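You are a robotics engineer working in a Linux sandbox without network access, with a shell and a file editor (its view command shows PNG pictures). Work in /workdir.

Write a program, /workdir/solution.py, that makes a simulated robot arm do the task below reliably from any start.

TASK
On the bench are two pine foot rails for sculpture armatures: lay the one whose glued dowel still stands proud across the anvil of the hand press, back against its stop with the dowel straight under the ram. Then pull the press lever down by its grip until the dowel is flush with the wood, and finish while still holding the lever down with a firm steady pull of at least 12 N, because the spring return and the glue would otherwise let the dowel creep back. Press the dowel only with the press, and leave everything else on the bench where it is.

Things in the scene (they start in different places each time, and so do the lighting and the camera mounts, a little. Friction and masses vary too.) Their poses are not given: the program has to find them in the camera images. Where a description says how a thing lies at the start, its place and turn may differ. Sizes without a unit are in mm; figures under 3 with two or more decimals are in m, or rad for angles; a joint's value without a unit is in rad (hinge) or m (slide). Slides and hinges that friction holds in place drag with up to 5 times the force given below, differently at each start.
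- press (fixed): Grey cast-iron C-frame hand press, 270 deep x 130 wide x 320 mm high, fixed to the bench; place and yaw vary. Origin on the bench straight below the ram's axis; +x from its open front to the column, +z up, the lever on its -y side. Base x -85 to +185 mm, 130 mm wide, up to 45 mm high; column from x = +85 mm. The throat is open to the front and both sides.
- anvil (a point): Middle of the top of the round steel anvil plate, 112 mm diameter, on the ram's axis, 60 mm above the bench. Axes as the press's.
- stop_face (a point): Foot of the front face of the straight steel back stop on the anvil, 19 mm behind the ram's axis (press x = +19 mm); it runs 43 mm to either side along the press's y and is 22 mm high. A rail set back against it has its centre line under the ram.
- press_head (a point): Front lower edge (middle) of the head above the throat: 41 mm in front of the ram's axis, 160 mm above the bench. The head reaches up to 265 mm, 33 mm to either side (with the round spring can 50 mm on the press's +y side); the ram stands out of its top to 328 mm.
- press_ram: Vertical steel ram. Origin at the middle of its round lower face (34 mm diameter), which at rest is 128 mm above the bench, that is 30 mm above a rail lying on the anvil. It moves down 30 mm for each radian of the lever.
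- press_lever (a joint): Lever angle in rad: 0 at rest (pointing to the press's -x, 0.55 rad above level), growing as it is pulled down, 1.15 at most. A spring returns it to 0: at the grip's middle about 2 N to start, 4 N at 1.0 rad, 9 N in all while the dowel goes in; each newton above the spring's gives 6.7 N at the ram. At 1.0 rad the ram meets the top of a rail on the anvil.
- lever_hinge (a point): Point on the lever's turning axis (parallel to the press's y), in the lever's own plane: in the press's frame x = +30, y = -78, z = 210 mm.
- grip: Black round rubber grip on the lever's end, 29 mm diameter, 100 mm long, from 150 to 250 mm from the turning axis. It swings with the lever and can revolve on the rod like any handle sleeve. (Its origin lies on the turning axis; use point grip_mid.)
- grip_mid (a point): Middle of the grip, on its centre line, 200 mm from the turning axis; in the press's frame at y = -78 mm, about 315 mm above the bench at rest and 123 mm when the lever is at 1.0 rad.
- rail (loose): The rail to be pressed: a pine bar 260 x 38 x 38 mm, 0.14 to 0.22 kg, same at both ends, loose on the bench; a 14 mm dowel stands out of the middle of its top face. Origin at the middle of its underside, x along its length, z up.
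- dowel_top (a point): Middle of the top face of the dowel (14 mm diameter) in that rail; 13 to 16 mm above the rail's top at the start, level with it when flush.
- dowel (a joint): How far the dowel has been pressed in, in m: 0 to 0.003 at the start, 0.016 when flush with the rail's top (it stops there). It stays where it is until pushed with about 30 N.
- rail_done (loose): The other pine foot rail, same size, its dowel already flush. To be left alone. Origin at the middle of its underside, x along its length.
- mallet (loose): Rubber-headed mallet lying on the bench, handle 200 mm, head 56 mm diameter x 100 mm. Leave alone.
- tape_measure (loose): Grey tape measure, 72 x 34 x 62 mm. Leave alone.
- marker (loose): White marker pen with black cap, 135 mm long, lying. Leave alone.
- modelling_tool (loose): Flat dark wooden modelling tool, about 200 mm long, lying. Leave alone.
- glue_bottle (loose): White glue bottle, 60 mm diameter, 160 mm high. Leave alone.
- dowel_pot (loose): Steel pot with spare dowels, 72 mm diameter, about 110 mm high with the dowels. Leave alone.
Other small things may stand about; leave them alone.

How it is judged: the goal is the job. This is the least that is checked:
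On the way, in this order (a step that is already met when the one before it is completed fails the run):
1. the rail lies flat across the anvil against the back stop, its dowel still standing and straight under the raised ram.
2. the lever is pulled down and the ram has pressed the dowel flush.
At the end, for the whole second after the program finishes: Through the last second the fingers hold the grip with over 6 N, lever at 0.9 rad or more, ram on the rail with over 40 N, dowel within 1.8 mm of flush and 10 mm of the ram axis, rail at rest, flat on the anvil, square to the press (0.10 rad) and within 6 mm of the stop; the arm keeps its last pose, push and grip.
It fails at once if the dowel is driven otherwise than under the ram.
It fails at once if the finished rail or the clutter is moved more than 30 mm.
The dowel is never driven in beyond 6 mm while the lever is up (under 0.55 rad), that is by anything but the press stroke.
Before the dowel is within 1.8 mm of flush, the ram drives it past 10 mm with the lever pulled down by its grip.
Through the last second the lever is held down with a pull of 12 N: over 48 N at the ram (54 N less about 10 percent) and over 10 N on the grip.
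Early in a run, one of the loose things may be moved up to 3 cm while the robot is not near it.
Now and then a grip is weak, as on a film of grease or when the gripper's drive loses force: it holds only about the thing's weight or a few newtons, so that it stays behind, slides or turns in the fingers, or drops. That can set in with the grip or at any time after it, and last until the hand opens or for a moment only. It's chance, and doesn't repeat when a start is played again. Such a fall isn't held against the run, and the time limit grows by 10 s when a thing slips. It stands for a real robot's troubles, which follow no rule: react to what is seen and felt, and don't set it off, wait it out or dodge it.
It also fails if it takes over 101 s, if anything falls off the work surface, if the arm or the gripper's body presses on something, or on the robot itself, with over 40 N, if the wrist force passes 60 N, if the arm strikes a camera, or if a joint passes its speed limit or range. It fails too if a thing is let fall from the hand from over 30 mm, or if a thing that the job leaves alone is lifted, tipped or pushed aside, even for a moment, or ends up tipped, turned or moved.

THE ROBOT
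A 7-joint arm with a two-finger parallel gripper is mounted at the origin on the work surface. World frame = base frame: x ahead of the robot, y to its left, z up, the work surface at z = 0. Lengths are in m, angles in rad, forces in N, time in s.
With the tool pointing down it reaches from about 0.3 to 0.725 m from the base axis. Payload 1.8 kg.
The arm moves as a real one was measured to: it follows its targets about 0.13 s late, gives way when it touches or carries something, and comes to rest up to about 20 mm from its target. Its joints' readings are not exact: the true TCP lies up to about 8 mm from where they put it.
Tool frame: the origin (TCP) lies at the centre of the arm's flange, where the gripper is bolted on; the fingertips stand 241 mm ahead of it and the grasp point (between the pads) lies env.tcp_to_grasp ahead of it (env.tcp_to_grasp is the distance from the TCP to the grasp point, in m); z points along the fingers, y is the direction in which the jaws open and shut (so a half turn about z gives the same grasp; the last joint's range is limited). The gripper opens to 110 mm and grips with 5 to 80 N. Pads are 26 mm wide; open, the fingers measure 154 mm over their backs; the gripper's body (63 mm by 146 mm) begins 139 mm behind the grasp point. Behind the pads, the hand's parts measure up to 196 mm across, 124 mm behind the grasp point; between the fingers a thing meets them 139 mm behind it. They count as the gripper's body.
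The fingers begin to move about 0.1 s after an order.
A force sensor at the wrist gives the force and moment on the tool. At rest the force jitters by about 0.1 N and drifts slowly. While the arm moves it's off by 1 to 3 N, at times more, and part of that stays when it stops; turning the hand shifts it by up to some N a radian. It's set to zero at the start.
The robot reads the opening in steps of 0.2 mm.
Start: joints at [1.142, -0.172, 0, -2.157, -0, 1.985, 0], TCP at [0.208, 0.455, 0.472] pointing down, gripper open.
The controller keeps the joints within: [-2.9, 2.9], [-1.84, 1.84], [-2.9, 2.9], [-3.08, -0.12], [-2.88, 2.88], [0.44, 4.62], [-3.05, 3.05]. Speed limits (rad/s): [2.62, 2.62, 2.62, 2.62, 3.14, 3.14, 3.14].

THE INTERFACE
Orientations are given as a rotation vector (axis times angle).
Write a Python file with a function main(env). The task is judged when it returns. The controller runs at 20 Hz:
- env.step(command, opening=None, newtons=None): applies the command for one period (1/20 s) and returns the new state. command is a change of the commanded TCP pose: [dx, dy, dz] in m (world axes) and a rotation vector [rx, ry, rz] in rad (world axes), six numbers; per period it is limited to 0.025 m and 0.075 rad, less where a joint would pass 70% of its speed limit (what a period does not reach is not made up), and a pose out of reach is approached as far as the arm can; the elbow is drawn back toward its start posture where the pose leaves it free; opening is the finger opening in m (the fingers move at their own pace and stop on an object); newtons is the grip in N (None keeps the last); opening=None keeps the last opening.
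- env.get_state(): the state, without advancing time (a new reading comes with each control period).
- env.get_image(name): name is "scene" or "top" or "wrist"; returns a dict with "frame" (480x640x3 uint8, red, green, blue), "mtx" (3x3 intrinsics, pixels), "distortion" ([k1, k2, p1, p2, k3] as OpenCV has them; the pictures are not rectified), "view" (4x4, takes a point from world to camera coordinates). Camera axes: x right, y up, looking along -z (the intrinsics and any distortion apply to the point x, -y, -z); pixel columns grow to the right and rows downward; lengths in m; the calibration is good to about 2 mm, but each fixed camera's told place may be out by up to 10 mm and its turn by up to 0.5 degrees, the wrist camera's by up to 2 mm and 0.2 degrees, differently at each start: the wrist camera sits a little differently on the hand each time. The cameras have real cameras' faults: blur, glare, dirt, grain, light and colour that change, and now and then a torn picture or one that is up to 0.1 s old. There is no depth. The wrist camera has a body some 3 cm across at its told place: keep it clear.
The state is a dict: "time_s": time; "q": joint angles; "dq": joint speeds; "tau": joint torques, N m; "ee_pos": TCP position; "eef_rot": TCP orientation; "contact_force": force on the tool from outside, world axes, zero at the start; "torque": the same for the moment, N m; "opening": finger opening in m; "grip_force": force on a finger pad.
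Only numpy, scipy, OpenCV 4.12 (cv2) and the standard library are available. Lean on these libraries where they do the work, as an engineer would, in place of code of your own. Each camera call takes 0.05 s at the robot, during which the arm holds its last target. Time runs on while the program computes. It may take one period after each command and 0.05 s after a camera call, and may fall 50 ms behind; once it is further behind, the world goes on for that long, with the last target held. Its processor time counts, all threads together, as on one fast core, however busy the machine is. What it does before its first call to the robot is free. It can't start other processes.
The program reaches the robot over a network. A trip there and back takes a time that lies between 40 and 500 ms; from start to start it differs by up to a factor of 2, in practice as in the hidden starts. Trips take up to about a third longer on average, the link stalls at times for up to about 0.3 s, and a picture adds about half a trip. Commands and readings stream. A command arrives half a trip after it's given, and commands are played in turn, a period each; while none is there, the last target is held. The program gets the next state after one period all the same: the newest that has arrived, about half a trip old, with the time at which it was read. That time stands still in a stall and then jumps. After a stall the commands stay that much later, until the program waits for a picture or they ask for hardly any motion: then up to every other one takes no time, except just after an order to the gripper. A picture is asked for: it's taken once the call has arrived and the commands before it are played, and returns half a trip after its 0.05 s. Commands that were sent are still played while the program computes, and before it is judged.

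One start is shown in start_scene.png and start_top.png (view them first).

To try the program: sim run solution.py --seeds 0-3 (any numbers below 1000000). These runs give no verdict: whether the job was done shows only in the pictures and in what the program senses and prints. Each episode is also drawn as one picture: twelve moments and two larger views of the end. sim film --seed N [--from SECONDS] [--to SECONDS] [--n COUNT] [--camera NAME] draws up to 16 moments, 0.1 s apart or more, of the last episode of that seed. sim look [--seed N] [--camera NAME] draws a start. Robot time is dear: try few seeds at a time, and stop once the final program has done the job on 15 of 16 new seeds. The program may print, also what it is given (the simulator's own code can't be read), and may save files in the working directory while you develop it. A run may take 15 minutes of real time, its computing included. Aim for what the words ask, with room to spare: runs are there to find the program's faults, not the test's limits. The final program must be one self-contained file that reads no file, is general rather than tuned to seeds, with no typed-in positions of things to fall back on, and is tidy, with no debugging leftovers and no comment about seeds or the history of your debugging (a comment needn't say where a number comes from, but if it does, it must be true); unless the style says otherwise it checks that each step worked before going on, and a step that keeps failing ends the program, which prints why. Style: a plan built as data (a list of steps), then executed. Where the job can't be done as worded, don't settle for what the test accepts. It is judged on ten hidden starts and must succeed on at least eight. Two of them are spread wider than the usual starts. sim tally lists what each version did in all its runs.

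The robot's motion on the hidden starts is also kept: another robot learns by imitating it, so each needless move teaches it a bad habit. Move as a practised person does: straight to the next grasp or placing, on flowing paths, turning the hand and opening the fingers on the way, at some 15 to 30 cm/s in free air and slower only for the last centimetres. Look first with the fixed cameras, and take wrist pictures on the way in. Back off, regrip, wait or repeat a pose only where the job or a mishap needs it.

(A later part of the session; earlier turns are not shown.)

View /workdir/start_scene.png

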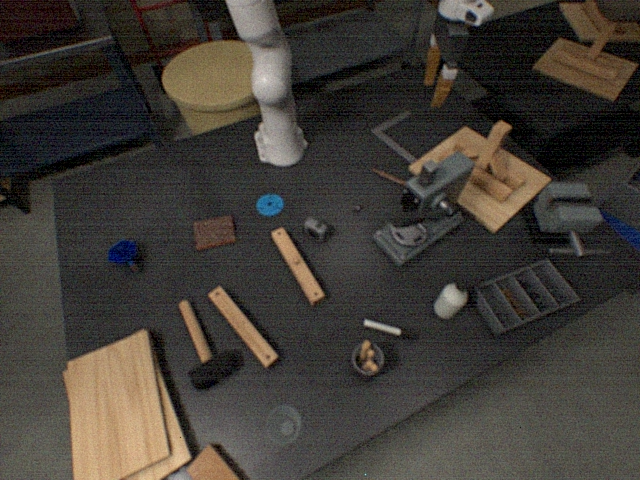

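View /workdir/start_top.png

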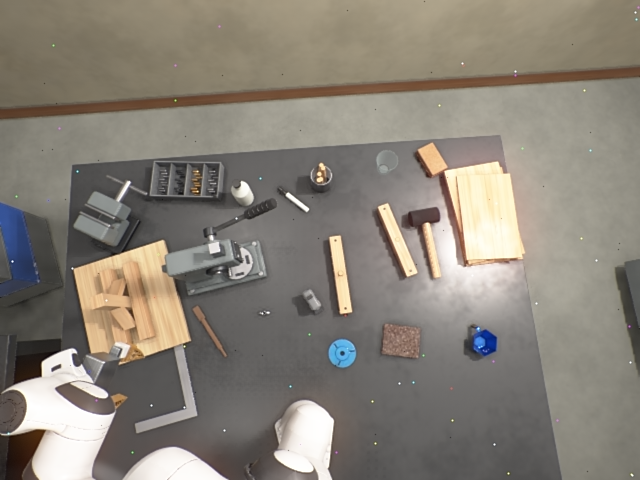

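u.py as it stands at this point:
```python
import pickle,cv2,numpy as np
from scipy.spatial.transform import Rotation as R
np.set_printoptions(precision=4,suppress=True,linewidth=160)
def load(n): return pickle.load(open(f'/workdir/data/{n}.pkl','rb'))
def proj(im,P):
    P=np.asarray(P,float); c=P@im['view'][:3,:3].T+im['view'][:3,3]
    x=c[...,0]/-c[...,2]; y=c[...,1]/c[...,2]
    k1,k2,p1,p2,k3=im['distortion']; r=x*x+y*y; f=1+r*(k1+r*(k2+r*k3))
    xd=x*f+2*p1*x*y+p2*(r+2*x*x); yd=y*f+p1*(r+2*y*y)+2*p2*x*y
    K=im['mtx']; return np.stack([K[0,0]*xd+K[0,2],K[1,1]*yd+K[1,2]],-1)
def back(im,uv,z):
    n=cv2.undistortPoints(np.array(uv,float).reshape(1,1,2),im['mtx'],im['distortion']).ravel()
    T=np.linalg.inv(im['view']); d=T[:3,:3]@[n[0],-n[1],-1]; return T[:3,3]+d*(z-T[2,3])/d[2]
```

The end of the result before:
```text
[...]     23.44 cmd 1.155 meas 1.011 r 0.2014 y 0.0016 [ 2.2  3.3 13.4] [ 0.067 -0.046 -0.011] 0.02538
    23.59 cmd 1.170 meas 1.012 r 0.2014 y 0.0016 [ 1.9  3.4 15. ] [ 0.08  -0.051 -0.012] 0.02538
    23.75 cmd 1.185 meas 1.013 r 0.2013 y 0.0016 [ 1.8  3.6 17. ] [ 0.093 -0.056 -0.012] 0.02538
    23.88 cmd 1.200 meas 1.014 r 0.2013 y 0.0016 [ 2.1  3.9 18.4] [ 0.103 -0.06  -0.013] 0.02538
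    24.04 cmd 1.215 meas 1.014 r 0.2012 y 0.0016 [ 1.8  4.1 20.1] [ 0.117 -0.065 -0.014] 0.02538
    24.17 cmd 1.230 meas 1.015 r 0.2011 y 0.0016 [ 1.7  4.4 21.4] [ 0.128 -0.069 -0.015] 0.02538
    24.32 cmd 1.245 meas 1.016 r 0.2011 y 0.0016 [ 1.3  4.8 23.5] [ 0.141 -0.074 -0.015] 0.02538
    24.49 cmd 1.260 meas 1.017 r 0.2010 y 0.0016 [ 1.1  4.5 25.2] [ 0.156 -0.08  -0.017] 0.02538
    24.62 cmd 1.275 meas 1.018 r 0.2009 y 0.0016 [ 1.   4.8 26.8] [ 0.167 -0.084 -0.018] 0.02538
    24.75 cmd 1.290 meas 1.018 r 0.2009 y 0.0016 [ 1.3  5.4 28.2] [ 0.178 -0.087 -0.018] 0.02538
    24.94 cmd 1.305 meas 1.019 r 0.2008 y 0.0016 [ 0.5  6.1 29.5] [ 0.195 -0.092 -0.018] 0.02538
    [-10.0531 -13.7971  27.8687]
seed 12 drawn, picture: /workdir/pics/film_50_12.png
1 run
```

View /workdir/pics/film_50_12.png

```bash
cd /workdir; cat > show.py <<'E'
from u import *
import sys
ims=[]
for n in sys.argv[1:]:
    ims+=[p[1]['frame'][:,:,::-1] for p in load(n)['pics'] if p[0]=='wrist']
while len(ims)%3: ims.append(ims[0]*0)
cv2.imwrite('z.png',np.vstack([np.hstack(ims[i:i+3]) for i in range(0,len(ims),3)]))
E
cat > lg.py <<'E'
from u import *
import sys
d=load(sys.argv[1]); a,b=float(sys.argv[2]),float(sys.argv[3]); st=int(sys.argv[4])
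p=d['s0']['ee_pos'].copy(); r=R.from_rotvec(d['s0']['eef_rot'])
np.set_printoptions(precision=3)
for i,(c,k,s) in enumerate(d['log']):
    p=p+c[:3]; r=R.from_rotvec(c[3:])*r
    if a<=s['time_s']<=b and (i%st==0 or k):
        m=R.from_rotvec(s['eef_rot']); g=s['ee_pos']+m.apply([0,0,.2224]); gc=p+r.apply([0,0,.2224])
        print('%.2f'%s['time_s'],(gc*1000).round(0),(g*1000).round(1),(m*r.inv()).as_rotvec(),'F',s['contact_force'].round(1),'M',m.inv().apply(s['torque']).round(2),'%.1f %.0f'%(s['opening']*1000,s['grip_force']),k or '')
E
python3 show.py a12; python3 lg.py a12 4 15 2
```

View /workdir/z.png

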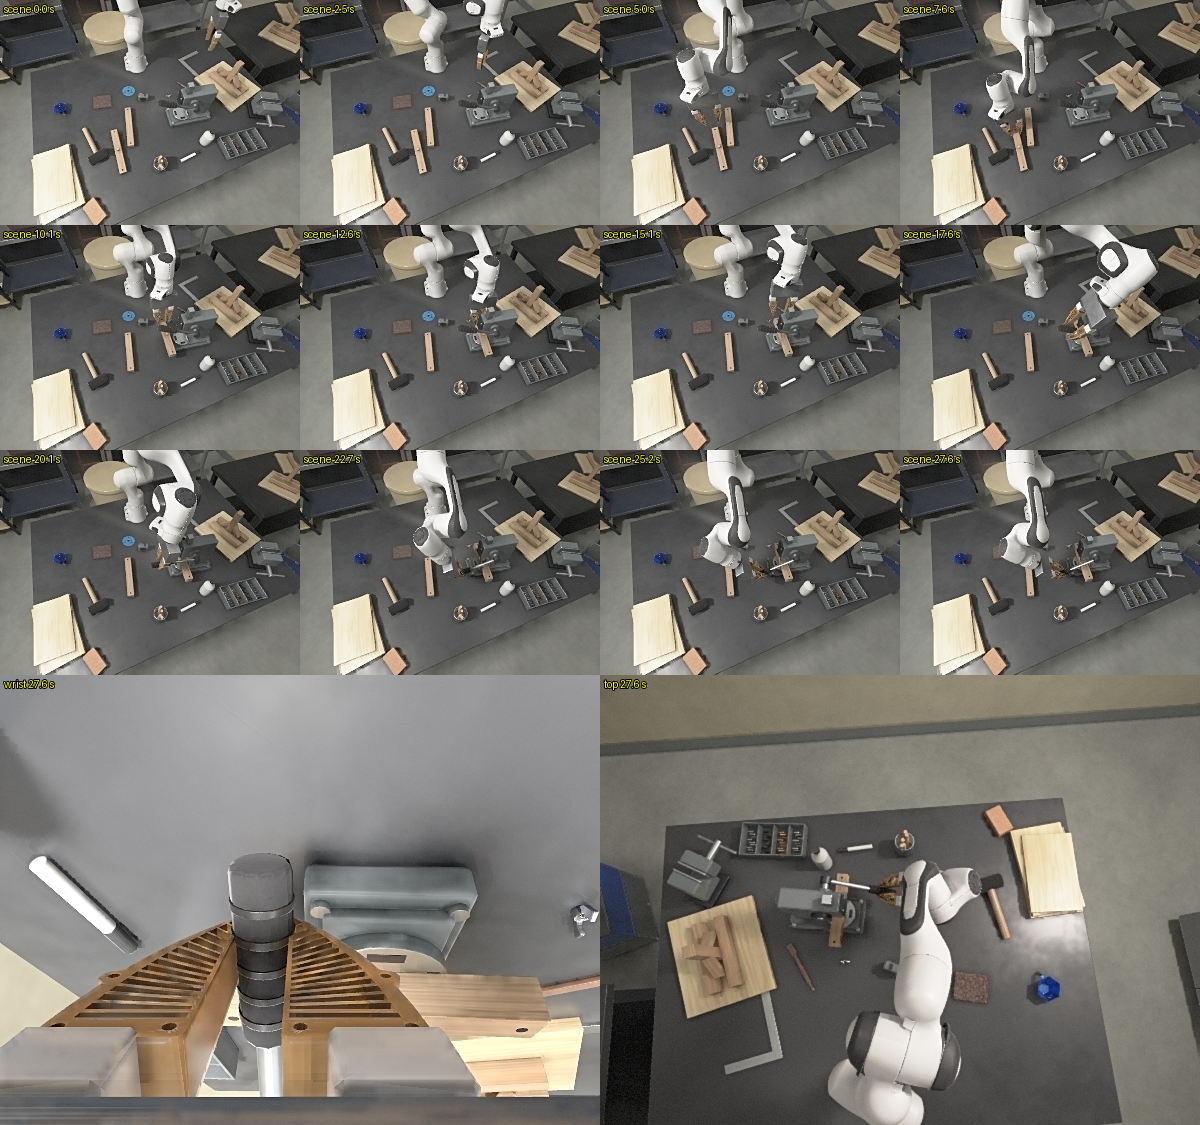

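```text
4.05 [ 463. -248.  167.] [ 415.5 -136.7  188.5] [-0.008  0.009  0.164] F [-0.9  2.6  0.9] M [ 0.02 -0.38 -0.  ] 60.0 0 
4.15 [ 471. -268.  162.] [ 424.5 -160.   184.9] [-0.006  0.008  0.157] F [-0.7  1.6 -1.4] M [ 0.01 -0.38 -0.01] 60.0 0 
4.24 [ 477. -284.  157.] [ 432.8 -181.1  181.2] [-0.002  0.007  0.149] F [-0.4  2.9 -0.4] M [-0.   -0.38 -0.  ] 60.0 0 
4.35 [ 483. -298.  152.] [ 442.7 -205.9  176.6] [0.003 0.003 0.129] F [-0.1  2.  -2.3] M [-0.02 -0.41 -0.01] 60.0 0 
4.41 [ 487. -308.  147.] [ 447.9 -219.1  173.9] [0.005 0.002 0.123] F [ 0.8  0.9 -0.8] M [-0.05 -0.4  -0.01] 60.0 0 
4.55 [ 490. -314.  142.] [ 459.7 -249.5  166.9] [ 0.009 -0.001  0.085] F [0.2 0.1 0.5] M [-0.09 -0.41 -0.01] 60.0 0 
4.65 [ 492. -317.  138.] [ 467.  -268.1  161.6] [ 0.009 -0.002  0.061] F [-0.3  0.2 -0.4] M [-0.09 -0.39  0.  ] 60.0 0 
4.75 [ 493. -318.  136.] [ 473.1 -284.3  155.8] [ 0.008 -0.001  0.038] F [ 0.   0.2 -0.8] M [-0.09 -0.38  0.  ] 60.0 0 
4.85 [ 494. -318.  136.] [ 477.8 -297.5  150. ] [0.006 0.001 0.019] F [ 0.4 -0.2  0.6] M [-0.11 -0.39 -0.02] 60.0 0 
5.42 [ 494. -318.  135.] [ 488.3 -314.3  132.7] [-0.003  0.015 -0.   ] F [-0.2  0.9 -0.2] M [ 0.03 -0.38 -0.01] 60.0 0 
5.53 [ 496. -317.  128.] [ 488.4 -314.9  133.1] [-0.004  0.017 -0.   ] F [ 0.1  0.7 -0.1] M [ 0.01 -0.39 -0.  ] 60.0 0 
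5.62 [ 498. -317.  114.] [ 488.5 -315.   133.2] [-0.005  0.019  0.001] F [-0.1  0.7 -0.2] M [ 0.01 -0.37  0.01] 60.0 0 
5.73 [ 501. -316.   96.] [ 489.7 -314.2  132.7] [-0.004  0.018  0.001] F [-0.5  0.6 -0.1] M [ 0.   -0.42 -0.  ] 60.0 0 
5.83 [ 504. -315.   79.] [ 493.  -313.3  129.2] [-0.001  0.012  0.001] F [0.4 0.2 1.6] M [ 0.01 -0.39  0.01] 60.0 0 
5.92 [ 507. -316.   64.] [ 497.  -312.4  120.6] [0.002 0.005 0.001] F [0.6 1.4 1.6] M [-0.   -0.36  0.  ] 60.0 0 
6.03 [ 509. -316.   53.] [ 500.6 -311.4  105. ] [0.003 0.001 0.001] F [-0.1  1.   0. ] M [-0.   -0.41  0.  ] 60.0 0 
6.13 [ 510. -316.   46.] [ 503.2 -310.8   84.1] [0.002 0.003 0.001] F [-0.7 -0.5  1.4] M [ 0.01 -0.39 -0.02] 60.0 0 
6.22 [ 511. -316.   41.] [ 503.7 -310.6   66.4] [0.    0.009 0.   ] F [-1.   1.6 -0. ] M [ 0.02 -0.39 -0.01] 60.0 0 
6.29 [ 511. -316.   37.] [ 503.3 -310.5   55.2] [-0.002  0.015 -0.   ] F [-1.2  1.4 -0.3] M [ 0.01 -0.41  0.  ] 60.0 0 
6.42 [ 512. -316.   36.] [ 502.5 -310.7   40.4] [-0.004  0.022 -0.001] F [ 0.   0.2 -1.9] M [ 0.03 -0.41  0.01] 60.0 0 
6.53 [ 512. -317.   36.] [ 502.9 -311.3   35.3] [-0.004  0.025 -0.001] F [-0.4  0.6 -0.9] M [ 0.04 -0.37  0.  ] 60.0 0 
6.62 [ 513. -317.   36.] [ 503.9 -311.8   34.1] [-0.004  0.025 -0.002] F [ 0.2  0.4 -0.1] M [ 0.01 -0.37  0.02] 60.0 0 
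6.73 [ 514. -317.   36.] [ 505.3 -312.1   34.2] [-0.003  0.023 -0.003] F [0.2 0.7 0.6] M [-0.   -0.41 -0.  ] 60.0 0 {'opening': 0.0, 'newtons': 70}
6.83 [ 514. -317.   36.] [ 506.4 -312.4   34.6] [-0.001  0.02  -0.004] F [-0.1  0.8  0.2] M [ 0.   -0.39  0.  ] 60.0 0 
6.92 [ 514. -317.   36.] [ 507.6 -312.6   34.8] [ 0.     0.016 -0.005] F [0.3 1.3 0.5] M [-0.01 -0.42  0.01] 60.0 0 
7.03 [ 514. -317.   36.] [ 508.5 -312.5   34.9] [ 0.002  0.013 -0.006] F [0.4 0.9 0.1] M [-0.01 -0.43 -0.  ] 43.1 0 
7.13 [ 514. -317.   36.] [ 509.2 -312.5   35. ] [ 0.004  0.01  -0.007] F [-0.7  0.9  1.9] M [-0.06 -0.66 -0.01] 35.7 70 
7.23 [ 514. -317.   36.] [ 509.6 -312.6   35. ] [ 0.006  0.009 -0.008] F [-0.7  0.8  1.7] M [-0.05 -0.71  0.01] 35.7 70 
7.33 [ 514. -317.   41.] [ 509.9 -312.7   35. ] [ 0.009  0.006 -0.009] F [-0.9  0.5  2. ] M [-0.11 -0.79  0.  ] 35.7 70 
7.42 [ 513. -317.   52.] [ 510.3 -312.7   35. ] [ 0.012  0.003 -0.011] F [-0.7  0.3  2.8] M [-0.14 -0.83  0.  ] 35.7 70 
7.53 [ 513. -317.   69.] [ 510.9 -312.7   35.2] [ 0.015 -0.    -0.012] F [-0.6  0.7  1.5] M [-0.03 -0.8   0.01] 35.7 70 
7.62 [ 512. -317.   90.] [ 511.1 -313.1   35.3] [ 0.015 -0.001 -0.008] F [-0.1  0.9 -1. ] M [ 0.01 -0.69 -0.  ] 35.7 70 
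7.72 [ 512. -317.  105.] [ 511.6 -314.6   36.6] [ 0.009 -0.     0.001] F [-0.1  0.7 -2.6] M [-0.   -0.72 -0.01] 35.7 70 
7.81 [ 511. -315.  113.] [ 512.7 -316.4   42.3] [0.003 0.003 0.007] F [-0.1  1.6 -3.3] M [-0.   -0.75 -0.  ] 35.7 70 
7.94 [ 508. -305.  118.] [ 515.8 -317.    62.4] [0.    0.006 0.014] F [ 0.5  0.8 -1.6] M [-0.01 -0.66 -0.01] 35.7 70 
8.03 [ 504. -287.  121.] [ 517.7 -317.    80.9] [-0.     0.002  0.02 ] F [ 0.6  0.2 -2.1] M [-0.01 -0.59 -0.01] 35.7 70 
8.12 [ 498. -266.  123.] [ 518.1 -316.4   97.1] [-0.    -0.003  0.025] F [-1.   0.1 -1.3] M [-0.08 -0.65  0.01] 35.7 70 
8.23 [ 491. -245.  124.] [ 517.7 -312.5  109.8] [-0.001 -0.007  0.028] F [ 1.1  0.3 -0.8] M [-0.21 -0.58 -0.  ] 35.7 70 
8.33 [ 485. -225.  124.] [ 515.7 -301.5  114.1] [ 0.    -0.006  0.028] F [ 0.4 -1.5 -1.5] M [-0.22 -0.54  0.  ] 35.7 70 
8.41 [ 479. -204.  124.] [ 511.9 -287.6  113.8] [0.006 0.001 0.029] F [ 0.8 -0.5 -0.3] M [-0.15 -0.61  0.01] 35.7 70 
8.49 [ 474. -183.  124.] [ 506.4 -268.7  112.5] [0.013 0.012 0.031] F [ 1.  1. -2.] M [-0.06 -0.64  0.  ] 35.7 70 
8.62 [ 468. -162.  124.] [ 497.8 -237.1  111.4] [0.019 0.021 0.029] F [-0.9  0.6 -1.9] M [-0.   -0.61 -0.  ] 35.7 70 
8.72 [ 462. -141.  123.] [ 491.4 -214.   111.7] [0.021 0.024 0.03 ] F [ 0.3  1.5 -1.9] M [ 0.   -0.61 -0.01] 35.7 70 
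8.83 [ 457. -120.  123.] [ 484.4 -190.   112.3] [0.022 0.025 0.03 ] F [ 0.8  1.  -1.6] M [-0.02 -0.6  -0.01] 35.7 70 
8.93 [451. -99. 122.] [ 478.6 -170.2  112.7] [0.023 0.026 0.03 ] F [-0.2 -0.4 -1.4] M [-0.04 -0.61 -0.  ] 35.7 70 
9.03 [446. -79. 122.] [ 471.8 -147.   112.8] [0.024 0.028 0.03 ] F [ 0.8  0.  -1.2] M [-0.04 -0.59 -0.01] 35.7 70 
9.13 [440. -58. 121.] [ 465.6 -125.5  112.5] [0.025 0.029 0.029] F [ 1.2 -0.4 -3.2] M [-0.04 -0.6  -0.01] 35.7 70 
9.23 [435. -37. 120.] [ 459.4 -103.9  111.9] [0.025 0.031 0.029] F [ 0.1  0.1 -1.4] M [-0.01 -0.61  0.02] 35.7 70 
9.33 [430. -17. 119.] [453.3 -82.3 111.3] [0.025 0.032 0.029] F [-0.3  0.4 -1.5] M [-0.03 -0.6   0.01] 35.7 70 
9.43 [425.  -0. 119.] [447.1 -60.9 110.6] [0.024 0.034 0.028] F [-1.2  0.7 -1.7] M [-0.01 -0.59  0.01] 35.7 70 
9.50 [422.  13. 118.] [442.9 -46.9 110.1] [0.023 0.036 0.029] F [ 0.6  2.  -0.5] M [ 0.  -0.6 -0. ] 35.7 70 
9.62 [419.  23. 117.] [435.2 -21.4 109.2] [0.02  0.037 0.026] F [ 1.   1.3 -0.5] M [ 0.07 -0.62  0.  ] 35.7 70 
9.73 [417.  30. 117.] [429.   -2.  108.7] [0.016 0.038 0.024] F [ 0.7  0.9 -1.4] M [ 0.11 -0.62 -0.01] 35.7 70 
9.81 [416.  34. 117.] [425.3   9.2 108.4] [0.014 0.038 0.024] F [ 0.4  1.9 -2.4] M [ 0.11 -0.66  0.  ] 35.7 70 
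9.92 [416.  35. 118.] [420.9  21.6 108. ] [0.011 0.038 0.022] F [-0.8  0.9 -1.6] M [ 0.14 -0.66 -0.01] 35.7 70 
10.39 [417.  36. 119.] [415.4  35.7 108.2] [0.01  0.034 0.013] F [ 0.3  0.9 -1.6] M [ 0.04 -0.64 -0.  ] 35.7 70 
10.49 [420.  42. 121.] [415.4  35.7 108.2] [0.008 0.022 0.014] F [ 0.4  0.9 -1.7] M [ 0.04 -0.62  0.01] 35.7 70 
10.59 [423.  50. 123.] [415.4  35.7 108.2] [0.005 0.006 0.015] F [ 0.4  0.6 -1.6] M [-0.02 -0.61  0.01] 35.7 70 
10.68 [427.  58. 125.] [415.5  36.4 108.3] [ 0.003 -0.01   0.013] F [-0.   0.1 -1.7] M [-0.08 -0.67  0.01] 35.7 70 
10.76 [430.  66. 127.] [416.3  39.  109.4] [ 0.002 -0.026  0.011] F [ 0.1 -1.  -1.9] M [-0.07 -0.64  0.03] 35.7 70 
10.88 [433.  73. 128.] [417.7  46.3 113.6] [ 0.003 -0.037  0.008] F [-0.5  0.6 -2.3] M [-0.03 -0.64  0.  ] 35.7 70 
10.98 [437.  81. 127.] [420.   54.8 119.4] [ 0.002 -0.045  0.008] F [ 1.1  1.  -0.1] M [ 0.02 -0.59 -0.  ] 35.7 70 
11.09 [440.  89. 124.] [423.1  63.4 124.4] [ 0.001 -0.05   0.007] F [ 0.3  0.5 -0.8] M [ 0.04 -0.55 -0.  ] 35.7 70 
11.19 [443.  96. 117.] [426.2  71.2 126.8] [ 0.003 -0.04   0.007] F [ 0.6 -0.2 -1.9] M [ 0.03 -0.54  0.01] 35.7 70 
11.27 [445. 102. 113.] [428.8  76.9 127.1] [ 0.005 -0.033  0.007] F [-0.5  1.1 -1. ] M [ 0.01 -0.49 -0.  ] 35.7 70 
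11.39 [446. 106. 110.] [433.8  86.1 123.6] [ 0.007 -0.023  0.007] F [-0.4  2.3 -1.9] M [ 0.08 -0.34 -0.  ] 35.7 70 
11.46 [447. 108. 109.] [434.9  90.2 119.6] [ 0.007 -0.018  0.007] F [-0.4  0.7 -1.4] M [ 0.08 -0.36 -0.  ] 35.7 70 
11.57 [447. 110. 108.] [435.2  95.8 112.6] [ 0.007 -0.006  0.006] F [ 0.3  0.5 -1.1] M [ 0.06 -0.38 -0.01] 35.7 70 
11.69 [448. 112. 107.] [438.2 101.3 108.4] [ 0.006 -0.002  0.004] F [-0.5  0.9  1.5] M [-0.14  0.19  0.09] 35.7 70 
11.79 [449. 116. 106.] [441.6 105.  109. ] [ 0.007 -0.004  0.005] F [ 0.1  0.7 -0. ] M [-0.03 -0.04  0.04] 35.7 70 
11.89 [449. 120. 105.] [443.  108.  108.7] [ 0.008 -0.004  0.006] F [0.2 0.5 0.3] M [-0.11  0.05  0.08] 35.7 70 
11.98 [450. 123. 104.] [444.  110.1 108.5] [ 0.008 -0.004  0.005] F [ 0.3 -0.2  0.9] M [-0.18  0.11  0.09] 35.7 70 
12.07 [451. 127. 104.] [444.7 112.5 108.3] [ 0.007 -0.004  0.005] F [ 0.3 -0.4  1.6] M [-0.17  0.16  0.09] 35.7 70 
12.18 [451. 131. 103.] [445.4 115.7 108.2] [ 0.007 -0.004  0.004] F [-0.1  0.1  1.3] M [-0.18  0.21  0.13] 35.7 70 
12.28 [452. 134. 103.] [446.1 119.6 108.1] [ 0.006 -0.005  0.004] F [0.3 0.  1.8] M [-0.2   0.25  0.1 ] 35.7 70 
12.38 [452. 136. 103.] [446.9 123.3 107.9] [ 0.006 -0.005  0.004] F [ 0.1 -0.3  1.2] M [-0.23  0.27  0.09] 35.7 70 
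12.49 [452. 136. 103.] [447.7 127.4 107.8] [ 0.007 -0.005  0.004] F [0.6 0.4 2.2] M [-0.2   0.27  0.1 ] 35.7 70 
12.58 [452. 136. 103.] [448.3 130.4 107.7] [ 0.007 -0.006  0.005] F [-0.2  1.2  2.1] M [-0.2   0.29  0.08] 35.7 70 
12.69 [452. 136. 103.] [448.8 132.2 107.5] [ 0.007 -0.006  0.004] F [-0.6  0.2  2.4] M [-0.31  0.22  0.08] 35.7 70 
12.79 [452. 136. 103.] [448.9 132.2 107.4] [ 0.007 -0.005  0.004] F [-1.2 -0.1  2.8] M [-0.39  0.11  0.09] 35.7 70 
12.87 [452. 136. 103.] [449.  132.1 107.5] [ 0.007 -0.005  0.004] F [-0.9 -0.1  2.6] M [-0.39  0.06  0.11] 35.7 70 
13.23 [452. 136. 103.] [449.  132.1 107.5] [ 0.008 -0.005  0.004] F [-1.  -0.2  2.4] M [-0.44  0.08  0.1 ] 35.7 70 {'opening': 0.06, 'newtons': None}
13.31 [452. 136. 103.] [449.  132.1 107.5] [ 0.008 -0.005  0.004] F [-1.  -0.2  2.4] M [-0.44  0.09  0.1 ] 35.7 70 
13.40 [452. 136. 103.] [449.1 132.1 107.5] [ 0.008 -0.005  0.004] F [-0.9 -0.2  2.3] M [-0.44  0.07  0.09] 35.7 70 
13.50 [452. 136. 103.] [448.9 132.2 107.4] [ 0.008 -0.005  0.004] F [-0.3  0.3  0.4] M [ 0.   -0.18 -0.02] 40.4 0 
13.61 [452. 136. 103.] [447.8 133.2 105.7] [ 0.008 -0.001  0.006] F [ 0.6  0.8 -0.2] M [ 0.04 -0.19 -0.  ] 57.7 0 
13.71 [452. 136. 103.] [446.6 134.1 103.8] [0.009 0.003 0.008] F [-0.5  0.4  0.2] M [ 0.04 -0.18 -0.01] 59.8 0 
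13.80 [452. 136. 103.] [445.9 134.5 102.7] [0.009 0.006 0.009] F [-0.2  0.7  0.2] M [ 0.03 -0.16 -0.02] 60.0 0 
14.29 [452. 136. 108.] [446.2 134.5 102.6] [0.01  0.006 0.009] F [0.2 0.7 0.3] M [ 0.04 -0.16 -0.01] 60.0 0 
14.38 [451. 137. 119.] [446.2 134.6 102.7] [0.011 0.005 0.014] F [-0.   0.9  0.3] M [ 0.03 -0.16 -0.02] 60.0 0 
14.48 [450. 135. 137.] [446.8 134.9 103.2] [0.016 0.006 0.028] F [-0.1  0.9  0.1] M [ 0.01 -0.18 -0.01] 60.0 0 
14.59 [448. 131. 160.] [448.7 136.1 105.7] [0.026 0.009 0.061] F [-0.   0.8 -0.3] M [ 0.01 -0.18 -0.  ] 60.0 0 
14.68 [446. 124. 183.] [450.  137.1 111. ] [0.038 0.022 0.104] F [-0.4  1.6 -1.9] M [ 0.05 -0.16 -0.01] 60.0 0 
14.78 [443. 115. 204.] [451.1 137.1 123.5] [0.051 0.039 0.143] F [-0.8  1.1 -0.9] M [ 0.11 -0.15 -0.02] 60.0 0 
14.90 [441. 105. 223.] [451.9 133.9 147.8] [0.059 0.05  0.167] F [-0.5  1.7  0.4] M [ 0.11 -0.1  -0.01] 60.0 0 
14.95 [439.  95. 240.] [451.9 131.5 160. ] [0.072 0.06  0.214] F [ 1.  -0.2 -0.8] M [ 0.15 -0.07 -0.01] 60.0 0
```

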